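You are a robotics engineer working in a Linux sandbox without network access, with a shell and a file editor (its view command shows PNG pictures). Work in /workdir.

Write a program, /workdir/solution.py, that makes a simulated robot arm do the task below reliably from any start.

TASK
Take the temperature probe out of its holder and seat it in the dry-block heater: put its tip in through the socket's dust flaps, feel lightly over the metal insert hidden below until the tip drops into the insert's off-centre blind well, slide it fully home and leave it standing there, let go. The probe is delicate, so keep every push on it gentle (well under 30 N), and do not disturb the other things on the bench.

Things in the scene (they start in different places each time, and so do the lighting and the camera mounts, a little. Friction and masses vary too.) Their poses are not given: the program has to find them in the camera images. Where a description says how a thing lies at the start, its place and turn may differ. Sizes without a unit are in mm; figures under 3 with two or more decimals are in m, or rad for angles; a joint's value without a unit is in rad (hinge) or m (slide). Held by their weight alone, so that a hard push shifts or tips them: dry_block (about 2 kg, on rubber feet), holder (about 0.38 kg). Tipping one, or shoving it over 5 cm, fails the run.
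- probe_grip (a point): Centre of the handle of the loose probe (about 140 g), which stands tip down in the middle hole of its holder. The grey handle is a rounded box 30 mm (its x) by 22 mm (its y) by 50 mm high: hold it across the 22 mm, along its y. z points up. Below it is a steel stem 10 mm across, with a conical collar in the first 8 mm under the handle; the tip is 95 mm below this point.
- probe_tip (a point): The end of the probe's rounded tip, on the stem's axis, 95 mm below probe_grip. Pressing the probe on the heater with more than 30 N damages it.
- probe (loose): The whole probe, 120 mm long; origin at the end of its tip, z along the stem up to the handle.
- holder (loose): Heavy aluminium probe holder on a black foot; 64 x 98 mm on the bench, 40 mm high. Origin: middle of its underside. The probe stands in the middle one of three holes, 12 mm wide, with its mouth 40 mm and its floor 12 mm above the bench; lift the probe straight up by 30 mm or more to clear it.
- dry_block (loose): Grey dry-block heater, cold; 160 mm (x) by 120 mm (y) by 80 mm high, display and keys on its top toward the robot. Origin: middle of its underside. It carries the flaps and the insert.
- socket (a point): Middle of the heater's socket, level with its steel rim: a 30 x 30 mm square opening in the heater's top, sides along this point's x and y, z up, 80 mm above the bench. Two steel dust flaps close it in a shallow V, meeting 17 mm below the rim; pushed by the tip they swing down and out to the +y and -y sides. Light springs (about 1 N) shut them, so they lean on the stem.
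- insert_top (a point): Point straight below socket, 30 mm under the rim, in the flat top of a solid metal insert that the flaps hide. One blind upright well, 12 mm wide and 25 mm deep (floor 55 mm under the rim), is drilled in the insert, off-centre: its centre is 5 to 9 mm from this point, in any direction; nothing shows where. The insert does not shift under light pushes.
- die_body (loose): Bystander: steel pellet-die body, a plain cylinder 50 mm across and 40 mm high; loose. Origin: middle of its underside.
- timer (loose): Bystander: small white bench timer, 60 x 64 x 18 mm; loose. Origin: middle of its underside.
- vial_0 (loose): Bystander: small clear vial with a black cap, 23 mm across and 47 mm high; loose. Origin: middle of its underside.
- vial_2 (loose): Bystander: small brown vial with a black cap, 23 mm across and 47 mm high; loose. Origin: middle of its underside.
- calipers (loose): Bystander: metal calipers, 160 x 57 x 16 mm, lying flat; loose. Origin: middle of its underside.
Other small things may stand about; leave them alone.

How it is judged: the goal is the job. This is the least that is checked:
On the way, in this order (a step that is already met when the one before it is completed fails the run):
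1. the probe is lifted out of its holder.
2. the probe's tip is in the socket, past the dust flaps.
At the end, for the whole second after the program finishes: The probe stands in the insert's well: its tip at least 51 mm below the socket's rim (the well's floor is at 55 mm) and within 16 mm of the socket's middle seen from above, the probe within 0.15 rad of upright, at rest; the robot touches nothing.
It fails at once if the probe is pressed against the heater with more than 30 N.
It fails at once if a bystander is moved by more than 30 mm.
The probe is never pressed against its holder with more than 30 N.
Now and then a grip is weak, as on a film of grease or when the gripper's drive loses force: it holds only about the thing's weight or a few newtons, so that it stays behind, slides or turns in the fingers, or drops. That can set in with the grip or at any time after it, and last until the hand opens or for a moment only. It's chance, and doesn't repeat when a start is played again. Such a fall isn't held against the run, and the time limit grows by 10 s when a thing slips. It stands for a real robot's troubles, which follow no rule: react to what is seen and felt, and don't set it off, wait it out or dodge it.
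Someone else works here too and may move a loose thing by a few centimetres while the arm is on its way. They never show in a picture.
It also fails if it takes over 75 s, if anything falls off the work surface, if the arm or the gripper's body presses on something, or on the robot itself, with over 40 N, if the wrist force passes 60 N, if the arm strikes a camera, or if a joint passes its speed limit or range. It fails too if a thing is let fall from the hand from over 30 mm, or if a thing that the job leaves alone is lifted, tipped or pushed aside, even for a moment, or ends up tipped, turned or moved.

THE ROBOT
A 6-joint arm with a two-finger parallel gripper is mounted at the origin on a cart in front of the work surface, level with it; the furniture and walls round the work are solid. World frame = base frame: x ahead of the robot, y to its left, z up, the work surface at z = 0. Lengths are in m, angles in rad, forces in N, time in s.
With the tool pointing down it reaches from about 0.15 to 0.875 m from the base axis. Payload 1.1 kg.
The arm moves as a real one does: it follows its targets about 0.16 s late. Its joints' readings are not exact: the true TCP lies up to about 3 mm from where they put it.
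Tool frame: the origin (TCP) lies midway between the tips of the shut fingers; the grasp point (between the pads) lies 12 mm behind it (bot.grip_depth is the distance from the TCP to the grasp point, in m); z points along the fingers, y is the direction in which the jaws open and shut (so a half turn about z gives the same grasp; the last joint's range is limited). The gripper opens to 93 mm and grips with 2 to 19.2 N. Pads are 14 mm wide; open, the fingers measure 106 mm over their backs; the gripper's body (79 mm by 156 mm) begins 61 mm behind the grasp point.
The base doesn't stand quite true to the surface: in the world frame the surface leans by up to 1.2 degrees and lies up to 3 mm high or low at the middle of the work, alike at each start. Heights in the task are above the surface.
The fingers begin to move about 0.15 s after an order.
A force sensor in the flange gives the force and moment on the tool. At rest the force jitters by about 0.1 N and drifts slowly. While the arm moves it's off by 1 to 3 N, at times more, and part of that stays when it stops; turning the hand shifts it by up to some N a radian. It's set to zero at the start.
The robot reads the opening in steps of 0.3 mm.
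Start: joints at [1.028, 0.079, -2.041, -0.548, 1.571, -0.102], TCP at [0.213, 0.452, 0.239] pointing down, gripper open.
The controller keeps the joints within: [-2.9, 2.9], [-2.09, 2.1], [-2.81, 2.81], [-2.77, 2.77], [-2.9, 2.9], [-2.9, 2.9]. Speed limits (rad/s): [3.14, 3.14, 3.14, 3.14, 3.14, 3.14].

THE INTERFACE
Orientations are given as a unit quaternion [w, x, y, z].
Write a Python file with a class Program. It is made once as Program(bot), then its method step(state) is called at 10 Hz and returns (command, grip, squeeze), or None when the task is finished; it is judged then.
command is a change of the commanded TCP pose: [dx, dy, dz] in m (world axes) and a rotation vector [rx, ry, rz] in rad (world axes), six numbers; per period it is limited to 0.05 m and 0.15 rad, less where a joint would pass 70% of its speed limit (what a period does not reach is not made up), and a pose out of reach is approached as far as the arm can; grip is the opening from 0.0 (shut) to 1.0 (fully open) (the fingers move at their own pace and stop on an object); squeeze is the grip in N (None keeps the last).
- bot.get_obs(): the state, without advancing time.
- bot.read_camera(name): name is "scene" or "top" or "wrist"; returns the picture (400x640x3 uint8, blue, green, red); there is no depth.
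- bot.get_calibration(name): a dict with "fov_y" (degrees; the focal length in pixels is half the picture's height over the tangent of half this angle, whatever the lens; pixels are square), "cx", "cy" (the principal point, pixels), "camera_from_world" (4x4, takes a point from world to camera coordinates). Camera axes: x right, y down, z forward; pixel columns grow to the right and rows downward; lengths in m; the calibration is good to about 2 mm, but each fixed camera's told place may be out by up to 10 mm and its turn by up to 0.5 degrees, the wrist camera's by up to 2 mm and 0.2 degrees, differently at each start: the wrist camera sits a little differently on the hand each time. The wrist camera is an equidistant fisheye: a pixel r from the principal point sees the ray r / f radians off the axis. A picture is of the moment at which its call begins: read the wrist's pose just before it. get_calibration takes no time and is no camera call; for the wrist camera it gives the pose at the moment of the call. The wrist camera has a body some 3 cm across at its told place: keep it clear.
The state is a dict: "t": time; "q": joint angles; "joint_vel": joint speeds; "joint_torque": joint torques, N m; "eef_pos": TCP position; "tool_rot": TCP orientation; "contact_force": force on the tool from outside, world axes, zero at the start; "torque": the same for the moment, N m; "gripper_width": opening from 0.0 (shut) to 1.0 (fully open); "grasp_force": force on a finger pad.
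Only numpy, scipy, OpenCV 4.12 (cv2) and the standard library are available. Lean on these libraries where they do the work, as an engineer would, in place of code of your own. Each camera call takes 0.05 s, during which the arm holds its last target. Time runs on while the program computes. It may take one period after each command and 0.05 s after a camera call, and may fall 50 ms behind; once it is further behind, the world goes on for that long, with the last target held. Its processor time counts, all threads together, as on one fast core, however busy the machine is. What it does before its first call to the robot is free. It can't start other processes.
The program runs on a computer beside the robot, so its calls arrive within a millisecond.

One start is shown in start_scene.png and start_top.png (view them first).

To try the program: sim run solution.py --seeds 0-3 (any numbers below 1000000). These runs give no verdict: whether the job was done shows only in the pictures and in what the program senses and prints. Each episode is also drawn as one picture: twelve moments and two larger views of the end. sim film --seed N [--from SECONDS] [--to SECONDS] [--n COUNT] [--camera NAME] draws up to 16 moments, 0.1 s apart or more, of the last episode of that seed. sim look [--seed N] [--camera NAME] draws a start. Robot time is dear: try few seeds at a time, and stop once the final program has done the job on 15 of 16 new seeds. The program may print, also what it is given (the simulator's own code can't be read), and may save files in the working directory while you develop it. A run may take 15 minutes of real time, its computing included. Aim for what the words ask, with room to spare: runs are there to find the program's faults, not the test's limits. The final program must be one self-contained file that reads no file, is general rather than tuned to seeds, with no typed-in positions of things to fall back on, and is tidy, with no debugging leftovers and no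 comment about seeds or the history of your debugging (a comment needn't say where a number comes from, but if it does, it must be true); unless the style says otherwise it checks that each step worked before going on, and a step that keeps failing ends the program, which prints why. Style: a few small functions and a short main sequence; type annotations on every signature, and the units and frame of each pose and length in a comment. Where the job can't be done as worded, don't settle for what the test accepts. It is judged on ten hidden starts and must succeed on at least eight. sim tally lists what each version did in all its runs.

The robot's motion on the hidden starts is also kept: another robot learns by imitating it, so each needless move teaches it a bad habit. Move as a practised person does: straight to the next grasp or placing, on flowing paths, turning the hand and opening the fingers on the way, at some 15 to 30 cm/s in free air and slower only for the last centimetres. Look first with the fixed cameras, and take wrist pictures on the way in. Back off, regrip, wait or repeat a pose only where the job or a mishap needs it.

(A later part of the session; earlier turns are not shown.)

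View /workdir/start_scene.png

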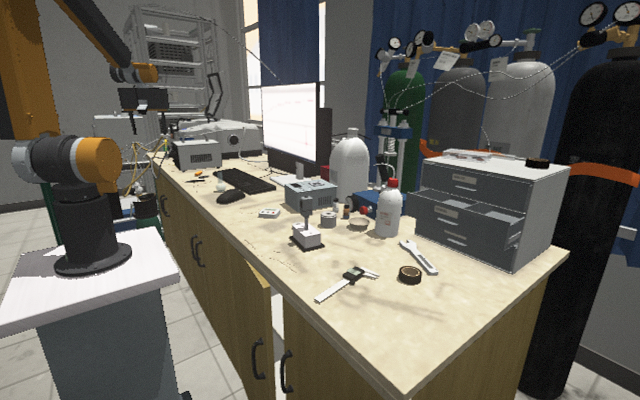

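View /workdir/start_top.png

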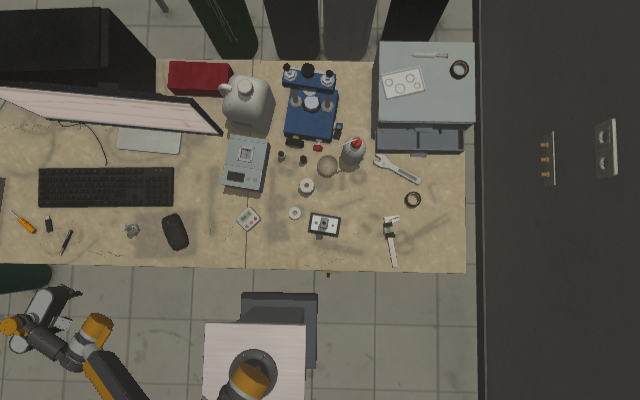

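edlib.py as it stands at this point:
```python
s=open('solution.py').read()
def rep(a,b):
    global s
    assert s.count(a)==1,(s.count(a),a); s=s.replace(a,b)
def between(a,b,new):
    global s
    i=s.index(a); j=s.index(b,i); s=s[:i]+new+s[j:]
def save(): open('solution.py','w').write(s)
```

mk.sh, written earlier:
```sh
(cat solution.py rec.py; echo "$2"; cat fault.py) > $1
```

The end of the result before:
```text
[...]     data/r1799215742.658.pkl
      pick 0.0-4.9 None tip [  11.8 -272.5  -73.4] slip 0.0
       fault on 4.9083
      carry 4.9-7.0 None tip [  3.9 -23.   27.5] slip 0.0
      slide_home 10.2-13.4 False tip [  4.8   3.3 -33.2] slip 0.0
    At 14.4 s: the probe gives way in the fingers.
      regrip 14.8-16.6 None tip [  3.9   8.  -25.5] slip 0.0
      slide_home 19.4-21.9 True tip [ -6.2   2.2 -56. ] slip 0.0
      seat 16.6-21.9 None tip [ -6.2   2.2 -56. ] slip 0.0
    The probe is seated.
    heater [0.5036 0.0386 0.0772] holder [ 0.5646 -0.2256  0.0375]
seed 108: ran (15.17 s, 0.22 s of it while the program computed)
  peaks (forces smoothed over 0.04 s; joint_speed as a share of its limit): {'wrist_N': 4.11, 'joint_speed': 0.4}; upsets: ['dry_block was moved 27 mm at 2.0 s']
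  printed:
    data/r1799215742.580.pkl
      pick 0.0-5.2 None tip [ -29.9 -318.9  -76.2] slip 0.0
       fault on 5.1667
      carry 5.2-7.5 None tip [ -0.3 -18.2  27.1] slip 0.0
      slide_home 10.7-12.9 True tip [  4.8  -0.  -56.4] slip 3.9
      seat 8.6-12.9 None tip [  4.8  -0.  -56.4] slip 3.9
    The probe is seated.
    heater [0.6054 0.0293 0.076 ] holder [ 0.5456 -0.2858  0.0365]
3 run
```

```bash
cd /workdir; sh mk.sh f1.py "MODE='weak'; WHEN=lambda b: b.in_socket() and b.arm.state['t']>10.5"; sh mk.sh f3.py "MODE='loose'; SPAN=.12; GAP=22.4; WHEN=lambda b: apart(b.probe,b.holder)>.05"; sim run f1.py --seeds 111 | grep -v drawn;  sim run f3.py --seeds 104-105 | grep -v drawn; awk 'length>120' solution.py; sed -n '1,70p;290,800p' solution.py
```

```text
seed 111: ran (21.82 s, 0.28 s of it while the program computed)
  peaks (forces smoothed over 0.04 s; joint_speed as a share of its limit): {'wrist_N': 4.1, 'joint_speed': 0.28}
  printed:
    data/r1799215815.649.pkl
      pick 0.0-5.4 None tip [-245.2 -319.6  -71.1] slip 0.0
      carry 5.4-8.2 None tip [ -9.6 -15.6  28.1] slip 0.0
       fault on 10.525
    At 10.6 s: the fingers have lost their force.
      regrip 11.1-12.7 None tip [  7.8   2.  -21.4] slip 0.0
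      slide_home 16.9-19.5 True tip [ -5.2  -2.6 -52.1] slip 0.0
      seat 12.7-19.5 None tip [ -5.2  -2.6 -52.1] slip 0.0
    The probe is seated.
    heater [ 0.6497 -0.0233  0.0774] holder [ 0.4453 -0.3824  0.0367]
1 run
seed 104: ran (7.85 s, 0.35 s of it while the program computed)
  peaks (forces smoothed over 0.04 s; joint_speed as a share of its limit): {'wrist_N': 2.38, 'joint_speed': 0.27}
  printed:
    data/r1799215858.888.pkl
      pick 0.0-4.8 None tip [ -74.3 -331.2  -73.9] slip 0.0
       fault on 5.95
    Stopping: the probe has fallen from the fingers, away from its holder and the socket.
    heater [0.5835 0.0524 0.0816] holder [ 0.424  -0.2461  0.0384]
seed 105: ran (8.12 s, 0.28 s of it while the program computed)
  peaks (forces smoothed over 0.04 s; joint_speed as a share of its limit): {'wrist_N': 2.17, 'joint_speed': 0.26}
  printed:
    data/r1799215858.996.pkl
      pick 0.0-5.0 None tip [-221.7 -430.8  -74. ] slip 0.0
       fault on 6.225
    Stopping: the probe has fallen from the fingers, away from its holder and the socket.
    heater [0.6505 0.18   0.08  ] holder [ 0.4345 -0.2514  0.0374]
2 run
        at_floor = len(sunk) > 1 and sunk[-1] > WELL_DEPTH - 0.004 and touch.force[2] > 2.5 and sunk[-1] - sunk[-2] < 3e-4
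"""Move the temperature probe from its holder into the hidden well of the dry-block heater.

Lengths are in m, angles in rad, forces in N. Poses and vectors are in the world frame unless a
comment names another one. The frames of the things:
  heater: origin in the middle of the socket at rim level, z up, the display toward -x;
  holder: origin in the mouth of the middle hole, z up, the row of holes along y;
  probe:  origin at the end of the tip, z along the stem, y across the handle's 22 mm.
"""
from __future__ import annotations

from collections import deque
from dataclasses import dataclass
from typing import Any, Callable, Generator, Iterator

import cv2
import numpy as np
from scipy.optimize import least_squares
from scipy.spatial.transform import Rotation

Array = np.ndarray
Order = tuple[Array, float, float]  # TCP change (m, rad; world axes), opening (0..1), squeeze (N)
Steps = Generator[Order, None, Any]

UP = np.array([0.0, 0.0, 1.0])
ZERO = np.zeros(3)
PERIOD = 0.1  # s
STROKE = 0.093  # m, the gripper's full opening
SQUEEZE = 19.0  # N

PROBE_LENGTH = 0.120  # m
HANDLE_WIDTH = 0.022  # m, along the probe's y
HOLDER_HEIGHT = 0.040  # m above the bench
HOLE_DEPTH = 0.028  # m below the holder's mouth
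RIM_HEIGHT = 0.080  # m above the bench
INSERT_DEPTH = 0.030  # m below the rim
WELL_DEPTH = 0.025  # m below the insert's top

WORK_AREA = np.array([[0.28, 0.82], [-0.62, 0.42]])  # m, the x and y ranges that are searched
GRIP_HEIGHT = 0.088  # m above the tip, along the probe
PAD_MIDDLE = 0.019  # m behind the TCP: the probe turns about this point when it gives way
LEAN = 0.5  # rad: the hand leans toward the robot, keeping its camera off the tall things behind the heater
APPROACH_OPENING = 0.058  # m
CARRY_HEIGHT = 0.025  # m, tip above the rim
FEEL_RADII = (0.0068, 0.0045, 0.009, 0.0068)  # m, laps of the tip round the socket's middle
FEEL_STEP = 0.0008  # m per period, along a lap
FEEL_FORCE = 3.5  # N
SEAT_FORCE = 6.0  # N
SHIFT_NOISE = np.array([0.0008, 0.002, 0.0045])  # m, probe's axes: smaller shifts seen in the hand are ignored
SIGHT = 0.22  # m from the TCP, seen from above: the wrist camera is trusted this far
ATTEMPTS = 5


class Trouble(Exception):
    """A step did not work; the message says why."""


class Slip(Trouble):
    """The probe is still between the fingers, but they don't hold it firmly."""


class GiveUp(Exception):
    """The job can't go on; the message says why."""


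# ---------------------------------------------------------------- geometry

@dataclass
class Pose:
    """A frame's origin (m) and orientation in its parent frame."""
    pos: Array
        if rival_agreement > agreement + (0.1 if apart(rival, pose) > 0.005 else 0.0):
            pose, agreement = rival, rival_agreement
    return pose if agreement > 0.6 else None


def find_standing(view: View, probe: Pose, pivot: float, reach: float) -> Pose | None:
    """The pose of a probe that leans about the point pivot (m) above its tip, its top within reach (m) of it."""
    hinge = probe.advanced(pivot).pos  # m
    length = PROBE_LENGTH - pivot  # m, from the hinge to the top
    top = search(view, HANDLE_TOP, upright(hinge + length * UP, 0.0), reach, np.pi / 2, 0.0008)
    for _ in range(2):
        axis = top.pos - hinge
        axis[2] = np.sqrt(max(length ** 2 - axis[:2] @ axis[:2], 1e-4))
        top, agreement = refine(view, HANDLE_TOP, aimed(Pose(hinge + axis, top.rot), axis), height_known=True)
    disc_agreement = refine(view, DISC, top, height_known=True)[1]
    return top.advanced(-PROBE_LENGTH) if agreement > 0.45 and disc_agreement > 0.7 else None


# ---------------------------------------------------------------- the arm

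class Arm:
    """The arm's readings and its commanded TCP pose. Its generators yield one order per period."""

    def __init__(self, bot: Any) -> None:
        self.bot = bot
        self.state = bot.get_obs()
        self.target = self.tcp
        self.velocity, self.spin = ZERO, ZERO  # m/s, rad/s
        self.opening = STROKE  # m, as ordered
        self.forces: deque[Array] = deque(maxlen=6)  # N, the latest readings
        self.since_view = 0  # periods
        hand = Rotation.from_euler("y", -LEAN) * Rotation.from_euler("x", np.pi)
        self.grasp = Pose(GRIP_HEIGHT * UP, hand).advanced(bot.grip_depth)  # TCP in the probe's frame

    @property
    def tcp(self) -> Pose:
        return Pose(np.array(self.state["eef_pos"]), Rotation.from_quat(np.roll(self.state["tool_rot"], -1)))

    @property
    def force(self) -> Array:
        """Force on the tool (N), with the sensor's offset."""
        return np.array(self.state["contact_force"])

    @property
    def width(self) -> float:
        """Gap between the fingers (m)."""
        return self.state["gripper_width"] * STROKE

    @property
    def firm(self) -> bool:
        """Whether the fingers press about as hard as ordered."""
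        return self.state["grasp_force"] > SQUEEZE / 2

    def view(self, name: str = "wrist") -> View:
        self.state, self.since_view = self.bot.get_obs(), 0
        calibration = self.bot.get_calibration(name)
        return View(self.bot.read_camera(name), calibration, self.tcp if name == "wrist" else None, self.width)

    def send(self, shift: Array, turn: Array = ZERO) -> Steps:
        """Change the target by shift (m) and turn (rad) in one period."""
        self.target = Pose(self.target.pos + shift, Rotation.from_rotvec(turn) * self.target.rot)
        self.velocity, self.spin = shift / PERIOD, turn / PERIOD
        self.since_view += 1
        yield np.r_[shift, turn], self.opening / STROKE, SQUEEZE
        self.forces.append(self.force)

    def wait(self, periods: int) -> Steps:
        for _ in range(periods):
            yield from self.send(ZERO)

    def halt(self) -> Steps:
        """Take back whatever part of the ordered shift the arm has not made, which ends a push."""
        yield from self.send(limited(self.tcp.pos - self.target.pos, 0.02))

    def move(self, goal: Callable[[], Pose], speed: float, look: Callable[[], None] | None = None,
             near: float = 0.0, pass_speed: float = 0.0) -> Steps:
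        """Head for goal(), which look() may revise; flow on at pass_speed (m/s) once within near (m) of it."""
        while True:
            if look and self.since_view >= 3:
                look()
            aim = goal()
            gap, turn = aim.pos - self.target.pos, (aim.rot * self.target.rot.inv()).as_rotvec()
            distance = np.linalg.norm(gap)
            if distance < near or (distance < 3e-4 and np.linalg.norm(turn) < 0.005):
                return
            pace = min(speed, np.sqrt(pass_speed ** 2 + 0.8 * max(distance - near, 0.001)))
            velocity = self.velocity + limited(limited(gap / PERIOD, pace) - self.velocity, 0.08)
            share = min(1.0, 1.3 * pace * PERIOD / max(distance - near, 1e-6))
            spin = self.spin + limited(limited(turn * share / PERIOD, 1.0) - self.spin, 0.4)
            yield from self.send(velocity * PERIOD, spin * PERIOD)


# ---------------------------------------------------------------- what is known of the bench

class Bench:
    """The poses of heater, holder and probe, kept up to date from pictures."""

    def __init__(self, arm: Arm) -> None:
        self.arm = arm
        view = arm.view("top")
        self.heater = find_on_bench(view, HEATER, RIM_HEIGHT, "heater")
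        self.holder = find_on_bench(view, HOLDER, HOLDER_HEIGHT, "holder")
        self.loose = self.holder.advanced(-HOLE_DEPTH)  # the probe while it isn't held
        self.seen = False  # whether the wrist camera has confirmed self.loose
        self.held: Pose | None = None  # the probe in the TCP's frame
        self.gripped = self.loose  # self.held as it was when the fingers closed
        self.shift = ZERO  # m, of the handle's top since then, in the frame self.gripped

    @property
    def probe(self) -> Pose:
        return self.arm.tcp * self.held if self.held else self.loose

    @property
    def depth(self) -> float:
        """How far the tip is below the socket's rim (m)."""
        return float(self.heater.pos[2] - self.probe.pos[2])

    def in_socket(self) -> bool:
        return self.depth > 0 and apart(self.probe, self.heater) < 0.025

    def hand_at(self, offset: Array) -> Pose:
        """TCP pose that has the held probe upright with its tip at offset (m, heater's frame)."""
        return upright(self.heater.apply(offset), 0.0) * self.held.inv()

    def look_at_probe(self) -> None:
        """Find the loose probe where it was left: in the socket or in the holder."""
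        if apart(self.arm.tcp, self.loose) > SIGHT:
            return
        view = self.arm.view()
        self.heater = track(view, HEATER, self.heater) or self.heater
        if self.in_socket():
            probe = find_standing(view, self.loose, 0.0, 0.03)
        else:
            holder = track(view, HOLDER, self.holder)
            if holder and apart(holder, self.holder) > 0.008:
                self.loose, self.seen = holder.advanced(-HOLE_DEPTH), False
            self.holder = holder or self.holder
            probe = find_standing(view, self.holder.advanced(-HOLE_DEPTH), 0.0165, 0.015)
        if probe:
            self.loose, self.seen = probe, True

    def handle_in_hand(self, view: View, probe: Pose) -> Pose | None:
        """The handle's top, looked for round where it would be for this pose of the probe."""
        expected = probe.advanced(PROBE_LENGTH)
        top, agreement = refine(view, HANDLE_TOP, expected)
        for rise in (0.0, -0.012, 0.012, -0.024):
            if agreement > 0.7:
                break
            rough = search(view, HANDLE_TOP, expected.shifted(rise * UP), 0.02, 0.05, 0.0008)
            top, agreement = refine(view, HANDLE_TOP, Pose(rough.pos, expected.rot))
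        if agreement <= 0.7:
            return None
        return Pose(refine(view, DISC, top, height_known=True)[0].pos, top.rot)

    def set_held(self, top: Array, axis: Array) -> None:
        """Place the probe in the hand from its handle's top (m, world) and the direction of its axis."""
        to_hand = self.arm.tcp.inv()
        square = Pose(to_hand.apply(top), self.arm.grasp.rot.inv())
        axis = to_hand.rot.apply(axis) * [1, 0, 1]  # TCP's frame; the pads keep the axis square to y
        if axis @ square.rot.apply(UP) < np.cos(0.45) * np.linalg.norm(axis):
            raise GiveUp("the probe has turned too far in the fingers")
        self.held = aimed(square, axis).advanced(-PROBE_LENGTH)

    def look_at_grip(self) -> View:
        """Follow the probe as it slides or turns between the pads."""
        view = self.arm.view()
        if self.arm.width < HANDLE_WIDTH - 0.004:
            self.release()
            if not self.in_socket() and apart(self.loose, self.holder) > 0.04:
                raise GiveUp("the probe has fallen from the fingers, away from its holder and the socket")
            raise Trouble("the probe has left the fingers")
        top = self.handle_in_hand(view, self.probe)
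        if top:
            at_first = self.arm.tcp * self.gripped
            seen = at_first.inv().apply(top.pos) - PROBE_LENGTH * UP  # m, like self.shift
            shift = np.where(np.abs(seen - self.shift) > SHIFT_NOISE, seen, self.shift)
            shift[np.abs(seen) < SHIFT_NOISE / 2] = 0.0
            if np.any(shift != self.shift):
                self.shift = shift
                lever = PROBE_LENGTH + shift[2] - self.gripped.inv().apply(-PAD_MIDDLE * UP)[2]  # m, pads to top
                slope = np.clip(shift[0] / max(lever, 0.022), -0.25, 0.25)
                self.set_held(at_first.apply(shift + PROBE_LENGTH * UP), at_first.rot.apply([slope, 0.0, 1.0]))
        return view

    def accept_hold(self) -> None:
        """Measure slips from the way the probe sits in the hand now."""
        self.gripped, self.shift = self.held, ZERO

    def release(self) -> None:
        self.loose, self.held = self.probe, None

    def slipped(self) -> float:
        """How far the tip has moved in the hand since the fingers closed (m)."""
        return float(np.linalg.norm(self.held.pos - self.gripped.pos))

    def watch_lift(self) -> None:
        self.look_at_grip()
        if self.slipped() > 0.006 or not self.arm.firm:
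            raise Slip("the probe slides in the fingers as it is lifted")

    def watch_carry(self) -> None:
        view = self.look_at_grip()
        self.heater = track(view, HEATER, self.heater) or self.heater

    def watch_contact(self) -> None:
        before = self.held
        self.look_at_grip()
        if self.held is not before and self.slipped() > 0.004:
            raise Slip("the probe gives way in the fingers")


# ---------------------------------------------------------------- the steps of the job

def close_on_handle(arm: Arm, bench: Bench) -> Steps:
    """Shut the fingers on the loose probe, afresh if they close weakly, and measure how it sits in them."""
    for again in range(3):
        if again:
            arm.opening = HANDLE_WIDTH + 0.005
            yield from arm.wait(1)
        arm.opening = 0.0
        yield from arm.wait(3)
        for _ in range(6):
            before = arm.width
            yield from arm.wait(1)
            if abs(arm.width - before) < 0.001:
                break
        if arm.firm or arm.width < HANDLE_WIDTH / 2:
            break
    seen = bench.handle_in_hand(arm.view(), bench.loose)
    if abs(arm.width - HANDLE_WIDTH) > (0.005 if seen else 0.001):
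        raise Trouble("the fingers did not close on the handle")
    top = (seen or bench.loose.advanced(PROBE_LENGTH)).pos
    bench.set_held(top, top - bench.loose.pos)
    bench.accept_hold()


def pick(arm: Arm, bench: Bench) -> Steps:
    """Come down along the standing probe's axis and grip its handle."""
    def above(height: float) -> Callable[[], Pose]:
        return lambda: bench.loose.advanced(height) * arm.grasp

    def on_the_way() -> Pose:
        """The hovering pose, led outward while it is far off, so that the elbow doesn't fold to its limit."""
        hover = above(0.09)()
        return hover.shifted(np.array([0.6, 0.0, 0.0]) * max(0.0, apart(hover, arm.target) - 0.25))

    def look_closely() -> None:
        bench.look_at_probe()
        if apart(bench.loose, aimed_at) > 0.01 or apart(arm.tcp, arm.target) > 0.02:
            raise Trouble("the hand is no longer over the probe")

    arm.opening, bench.seen = APPROACH_OPENING, False
    yield from arm.move(on_the_way, 0.3, bench.look_at_probe, 0.03, 0.15)
    yield from arm.move(above(0.055), 0.15, bench.look_at_probe, 0.008, 0.1)
    if not bench.seen:
        raise Trouble("the wrist camera does not find the probe")
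    aimed_at = bench.loose
    yield from arm.move(above(0.0), 0.1, look_closely)
    yield from arm.wait(1)
    yield from close_on_handle(arm, bench)


def carry(arm: Arm, bench: Bench) -> Steps:
    """Lift the probe out along its axis and bring its tip over the socket."""
    lifted = bench.probe.advanced(CARRY_HEIGHT + bench.depth + 0.005)
    yield from arm.move(lambda: Pose(lifted.pos + lifted.rot.apply(bench.gripped.inv().pos), arm.target.rot),
                        0.16, bench.watch_lift, 0.035, 0.16)
    yield from arm.move(lambda: bench.hand_at(CARRY_HEIGHT * UP), 0.25, bench.watch_carry, 0.008, 0.06)


class Touch:
    """Force control of the tip inside the socket."""

    def __init__(self, arm: Arm, bench: Bench) -> None:
        self.arm, self.bench = arm, bench
        self.rest = np.median(arm.forces, 0)  # N, the reading with only the flaps on the stem
        self.last_push = 0.0  # N

    @property
    def force(self) -> Array:
        """Force of the insert on the tip (N)."""
        return self.arm.force - self.rest

    def press(self, wanted: float, sideways: Array, free_step: float = 0.0) -> Steps:
        """One period of pressing with wanted (N) while moving sideways (m); sinks free_step (m) more if untouched."""
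        push = self.force[2]
        rise = 1.2e-4 * (push - self.last_push) + 5e-5 * (push - wanted) - (free_step if push < 0.55 * wanted else 0.0)
        self.last_push = push
        if np.linalg.norm(self.force) > 18.0:
            raise Trouble("the probe meets too much resistance")
        if not self.arm.firm:
            raise Slip("the fingers have lost their force")
        yield from self.arm.send(np.array([sideways[0], sideways[1], rise]))
        if self.arm.since_view >= 4:
            self.bench.watch_contact()

    def give_way(self, gain: float) -> Array:
        """A step (m) that eases the sideways force on the tip, by gain (m/N) of it."""
        side = self.force * [1, 1, 0]
        return limited(gain * (side - limited(side, 0.4)), 4e-4)


def laps(start: float) -> Iterator[Array]:
    """Points (m, heater's frame) of the tip's path over the insert, one per period, from the angle start (rad)."""
    angle, radius = 0.0, FEEL_RADII[0]
    while angle < 2 * np.pi * len(FEEL_RADII):
        yield radius * np.array([np.cos(start + angle), np.sin(start + angle), 0.0])
        radius += np.clip(FEEL_RADII[int(angle / (2 * np.pi))] - radius, -FEEL_STEP / 2, FEEL_STEP / 2)
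        angle += FEEL_STEP / radius


def enter(arm: Arm, bench: Bench) -> Steps:
    """Lower the tip through the flaps to just above the insert, lining up again if the heater has been moved."""
    def goal() -> Pose:
        tip = arm.target * bench.held
        if tip.pos[2] > bench.heater.pos[2] and apart(tip, bench.heater) > 0.009:
            return bench.hand_at(CARRY_HEIGHT / 2 * UP)
        return bench.hand_at(np.array([FEEL_RADII[0], 0.0, 0.005 - INSERT_DEPTH]))

    yield from arm.move(goal, 0.06, bench.watch_carry)


def slide_home(touch: Touch, surface: float, onward: Array) -> Steps:
    """Let the tip sink as far as it will, easing it onward (m per period) over the well's edge at first.

    surface is the insert's depth (m) below the rim, as felt. True if the tip reached the well's floor.
    """
    arm, bench = touch.arm, touch.bench
    sunk: list[float] = []  # m below the insert's top, one per period
    while len(sunk) < 16 or sunk[-1] - sunk[-16] > 3e-4:
        sunk.append(bench.depth - surface)
        at_floor = len(sunk) > 1 and sunk[-1] > WELL_DEPTH - 0.004 and touch.force[2] > 2.5 and sunk[-1] - sunk[-2] < 3e-4
        if at_floor or sunk[-1] > WELL_DEPTH + 0.006:
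            bench.look_at_grip()
            if bench.depth - surface < WELL_DEPTH - 0.004:
                raise Slip("the hand went down but the probe did not")
            return True
        ordered = sunk[-1] + arm.tcp.pos[2] - arm.target.pos[2]  # m below the insert's top
        clear = sunk[-1] > 0.003 and ordered < WELL_DEPTH - 0.003
        on_edge = sunk[-1] < 0.002
        sideways = touch.give_way(4e-4 if on_edge else 2e-4) + (onward if on_edge and len(sunk) < 7 else ZERO)
        yield from touch.press(SEAT_FORCE, sideways, 0.002 if clear else 0.0003)
    return False


def seat(arm: Arm, bench: Bench) -> Steps:
    """Touch down on the insert, feel round it until the tip dips, and slide it home."""
    touch = Touch(arm, bench)
    while touch.force[2] < 2.0:
        if bench.depth > INSERT_DEPTH + 0.006:
            if (yield from slide_home(touch, INSERT_DEPTH, ZERO)):
                return
            raise Trouble("the probe sticks short of the well's floor")
        yield from touch.press(FEEL_FORCE, ZERO, 0.0004)
    x, y, _ = bench.heater.inv().apply(bench.probe.pos)  # m, heater's frame
    depths: deque[float] = deque(maxlen=10)  # m below the rim, in the latest periods
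    for point in laps(np.arctan2(y, x)):
        depths.append(bench.depth)
        gap = (bench.heater.apply(point) - (arm.target * bench.held).pos) * [1, 1, 0]  # m
        dipped = depths[-1] > min(depths) + 0.0005
        caught = np.linalg.norm(touch.force[:2]) > 5.0
        if (dipped or caught) and len(depths) > 3:
            if (yield from slide_home(touch, min(depths), ZERO if caught else limited(gap, 0.0003))):
                return
            depths.clear()
        else:
            yield from touch.press(FEEL_FORCE, limited(gap, 1.5 * FEEL_STEP))
    raise Trouble("the tip found no well")


def let_go(arm: Arm, bench: Bench) -> Steps:
    """Open the fingers, draw the hand up clear of the handle, and see that the probe stands in the well."""
    bench.release()
    arm.opening = APPROACH_OPENING
    yield from arm.send(0.001 * UP)
    yield from arm.wait(2)
    clear = arm.target.shifted(0.07 * UP)
    yield from arm.move(lambda: clear, 0.15)
    probe = find_standing(arm.view(), bench.loose, 0.0, 0.025)
    if not probe or probe.rot.apply(UP)[2] < np.cos(0.2):
        raise Trouble("the probe does not stand upright in the well")


def regrip(arm: Arm, bench: Bench) -> Steps:
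    """Stand the probe up on its tip in the socket, take a fresh hold before it can topple, and ease it off."""
    straight = upright(bench.probe.pos, 0.0) * bench.held.inv()
    yield from arm.move(lambda: straight, 0.04)
    yield from arm.wait(2)
    bench.look_at_grip()
    bench.release()
    arm.opening = HANDLE_WIDTH + 0.005
    yield from arm.wait(1)
    yield from close_on_handle(arm, bench)
    eased = upright(bench.probe.pos + 0.005 * UP, 0.0) * bench.held.inv()
    yield from arm.move(lambda: eased, 0.04)
    yield from arm.wait(5)
    top = bench.handle_in_hand(arm.view(), bench.probe)  # with the tip free, the pads have squared the handle
    if top:
        bench.set_held(top.pos, bench.probe.rot.apply(UP))
        bench.accept_hold()


def put_back(arm: Arm, bench: Bench) -> Steps:
    """Lower a probe that slid during the lift into its hole again, and give it up once it is well inside."""
    rest = arm.force  # N
    floor = bench.holder.advanced(0.004 - HOLE_DEPTH).pos  # m, where the tip is to stop
    down = -bench.loose.rot.apply(UP)
    while (arm.target * bench.held).pos[2] > floor[2] and np.linalg.norm(arm.force - rest) < 3.0:
        yield from arm.send(0.0015 * down)
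        if arm.since_view >= 3:
            bench.look_at_grip()
    yield from arm.halt()
    if bench.probe.pos[2] < bench.holder.pos[2] - 0.008:
        bench.release()
    else:
        bench.accept_hold()


def back_off(arm: Arm, bench: Bench) -> Steps:
    """Open the fingers and rise clear of the loose probe."""
    arm.opening = APPROACH_OPENING
    yield from arm.wait(3)
    arm.target = arm.tcp
    clear = arm.target.shifted(np.clip(bench.loose.pos[2] + GRIP_HEIGHT + 0.06 - arm.target.pos[2], 0, 0.06) * UP)
    yield from arm.move(lambda: clear, 0.15, None, 0.01, 0.05)


def recover(arm: Arm, bench: Bench, trouble: Trouble) -> Steps:
    """Come to rest after a mishap; end with a sound hold on the probe, or with the open hand clear of it."""
    if bench.held and bench.in_socket():
        yield from arm.halt()
    yield from arm.wait(3)
    if isinstance(trouble, Slip):
        bench.look_at_grip()
        yield from (regrip if bench.in_socket() else put_back)(arm, bench)
    if not bench.held:
        yield from back_off(arm, bench)


def job(arm: Arm) -> Steps:
    """The main sequence; after a mishap it goes on from wherever the probe then is."""
    bench = Bench(arm)
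    trouble = None
    for _ in range(ATTEMPTS):
        try:
            if trouble:
                yield from recover(arm, bench, trouble)
            if not bench.held:
                yield from pick(arm, bench)
            if not (isinstance(trouble, Slip) and bench.in_socket()):
                yield from carry(arm, bench)
                yield from enter(arm, bench)
            yield from seat(arm, bench)
            yield from let_go(arm, bench)
            print("The probe is seated.")
            return
        except Trouble as error:
            trouble = error
            print(f"At {arm.state['t']:.1f} s: {trouble}.")
    raise GiveUp(f"{ATTEMPTS} attempts failed, the last because {trouble}")


class Program:
    def __init__(self, bot: Any) -> None:
        cv2.setNumThreads(1)
        self.arm = Arm(bot)
        self.steps = job(self.arm)

    def step(self, state: dict[str, Any]) -> Order | None:
        self.arm.state = state
        try:
            return next(self.steps, None)
        except GiveUp as reason:
            print(f"Stopping: {reason}.")
            return None
```

```bash
cd /workdir; python3 - <<'E'
from edlib import *
rep('''    def goal() -> Pose:
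        tip = arm.target * bench.held
''','''    def goal() -> Pose:
        if arm.force[2] - np.median(arm.forces, 0)[2] > 5.0:
            raise Trouble("the tip is blocked on its way into the socket")
        tip = arm.target * bench.held
''')
rep("    if bench.held and bench.in_socket():\n        yield from arm.halt()","    if bench.in_socket() or not isinstance(trouble, Slip):\n        yield from arm.halt()")
rep('''        at_floor = len(sunk) > 1 and sunk[-1] > WELL_DEPTH - 0.004 and touch.force[2] > 2.5 and sunk[-1] - sunk[-2] < 3e-4
        if at_floor or sunk[-1] > WELL_DEPTH + 0.006:''','''        stopped = len(sunk) > 1 and sunk[-1] - sunk[-2] < 3e-4 and touch.force[2] > 2.5
        if sunk[-1] > WELL_DEPTH + (-0.004 if stopped else 0.006):''')
rep('''        ordered = sunk[-1]''','''        ordered = sunk[-1]''')
rep('''    if not probe or probe.rot.apply(UP)[2] < np.cos(0.2):
        raise Trouble("the probe does not stand upright in the well")
''','''    tilt = np.arccos(min(probe.rot.apply(UP)[2], 1.0)) if probe else np.pi  # rad
    if tilt > 0.15:
        raise Trouble("the probe does not stand upright in the well")
    print(f"The probe is seated: its tip is {bench.depth * 1000:.0f} mm below the rim and it leans {tilt:.2f} rad.")
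''')
rep('''            print("The probe is seated.")
''','')
rep("        self.arm = arm\n        view = arm.view(\"top\")","        self.arm = arm\n        view = arm.view(\"top\")")
rep('''    def view(self, name: str = "wrist") -> View:
''','''    def view(self, name: str = "wrist") -> View:
        """Take a picture, and bring the readings up to its moment."""
''')
rep('''        """Head for goal(), which look() may revise; flow on at pass_speed (m/s) once within near (m) of it."""''','''        """Head for the TCP pose goal(), which look() may revise, at up to speed (m/s).

        Stops there, or flows on into the next move at pass_speed (m/s) once within near (m) of it.
        """''')
rep('''    def above(height: float) -> Callable[[], Pose]:
''','''    def above(height: float) -> Callable[[], Pose]:
        """The TCP pose height (m) short of the grasp, along the probe's axis."""
''')
rep('''            print(f"At''','''            print(f"At''')
rep("    clear = arm.target.shifted(0.07 * UP)","    clear = arm.target.shifted(0.07 * UP)  # TCP pose")
rep("    lifted = bench.probe.advanced(CARRY_HEIGHT + bench.depth + 0.005)","    lifted = bench.probe.advanced(CARRY_HEIGHT + bench.depth + 0.005)  # the probe, raised above the rim's level")
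rep("    straight = upright(bench.probe.pos, 0.0) * bench.held.inv()","    straight = upright(bench.probe.pos, 0.0) * bench.held.inv()  # TCP pose")
rep("    eased = upright(bench.probe.pos + 0.005 * UP, 0.0) * bench.held.inv()","    eased = upright(bench.probe.pos + 0.005 * UP, 0.0) * bench.held.inv()  # TCP pose")
rep('''    clear = arm.target.shifted(np.clip(bench.loose.pos[2] + GRIP_HEIGHT + 0.06 - arm.target.pos[2], 0, 0.06) * UP)
''','''    rise = np.clip(bench.loose.pos[2] + GRIP_HEIGHT + 0.06 - arm.target.pos[2], 0, 0.06)  # m
    clear = arm.target.shifted(rise * UP)  # TCP pose
''')
save()
E
awk 'length>120' solution.py; sim run solution.py --seeds 200-207 | grep -v -e printed
```

```text
seed 200: ran (18.35 s, 0.3 s of it while the program computed)
  peaks (forces smoothed over 0.04 s; joint_speed as a share of its limit): {'wrist_N': 5.92, 'joint_speed': 0.23}
    The probe is seated: its tip is 55 mm below the rim and it leans 0.09 rad.
seed 201: ran (19.7 s, 0.3 s of it while the program computed)
  peaks (forces smoothed over 0.04 s; joint_speed as a share of its limit): {'wrist_N': 5.32, 'joint_speed': 0.22}
    The probe is seated: its tip is 58 mm below the rim and it leans 0.10 rad.
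seed 202: ran (15.22 s, 0.23 s of it while the program computed)
  peaks (forces smoothed over 0.04 s; joint_speed as a share of its limit): {'wrist_N': 2.67, 'joint_speed': 0.24}
    The probe is seated: its tip is 55 mm below the rim and it leans 0.09 rad.
seed 203: stopped at 95.01 s: out of time (95.01 s, 0.31 s of it while the program computed)
  peaks (forces smoothed over 0.04 s; joint_speed as a share of its limit): {'wrist_N': 10.92, 'joint_speed': 0.28}; upsets: ['dry_block was moved 23 mm at 7.9 s']
    At 11.4 s: the probe gives way in the fingers.
    At 18.3 s: the probe gives way in the fingers.
    At 94.1 s: the tip found no well.
seed 204: ran (17.29 s, 0.29 s of it while the program computed)
  peaks (forces smoothed over 0.04 s; joint_speed as a share of its limit): {'wrist_N': 5.61, 'joint_speed': 0.25}
    The probe is seated: its tip is 53 mm below the rim and it leans 0.01 rad.
seed 205: ran (45.7 s, 0.3 s of it while the program computed)
  peaks (forces smoothed over 0.04 s; joint_speed as a share of its limit): {'wrist_N': 6.51, 'joint_speed': 0.21}; upsets: ['dry_block was moved 21 mm at 2.1 s']
    At 22.5 s: the probe gives way in the fingers.
    The probe is seated: its tip is 52 mm below the rim and it leans 0.04 rad.
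seed 206: ran (17.37 s, 0.27 s of it while the program computed)
  peaks (forces smoothed over 0.04 s; joint_speed as a share of its limit): {'wrist_N': 5.84, 'joint_speed': 0.31}; upsets: ['dry_block was moved 22 mm at 8.1 s']
    The probe is seated: its tip is 53 mm below the rim and it leans 0.01 rad.
seed 207: ran (14.43 s, 0.33 s of it while the program computed)
  peaks (forces smoothed over 0.04 s; joint_speed as a share of its limit): {'wrist_N': 4.31, 'joint_speed': 0.22}; upsets: ['dry_block was moved 16 mm at 1.7 s']
    The probe is seated: its tip is 54 mm below the rim and it leans 0.01 rad.
seed 200 drawn, picture: /workdir/pics/film_54_200.png
seed 201 drawn, picture: /workdir/pics/film_54_201.png
seed 202 drawn, picture: /workdir/pics/film_54_202.png
seed 203 drawn, picture: /workdir/pics/film_54_203.png
seed 204 drawn, picture: /workdir/pics/film_54_204.png
seed 205 drawn, picture: /workdir/pics/film_54_205.png
seed 206 drawn, picture: /workdir/pics/film_54_206.png
seed 207 drawn, picture: /workdir/pics/film_54_207.png
8 run
```

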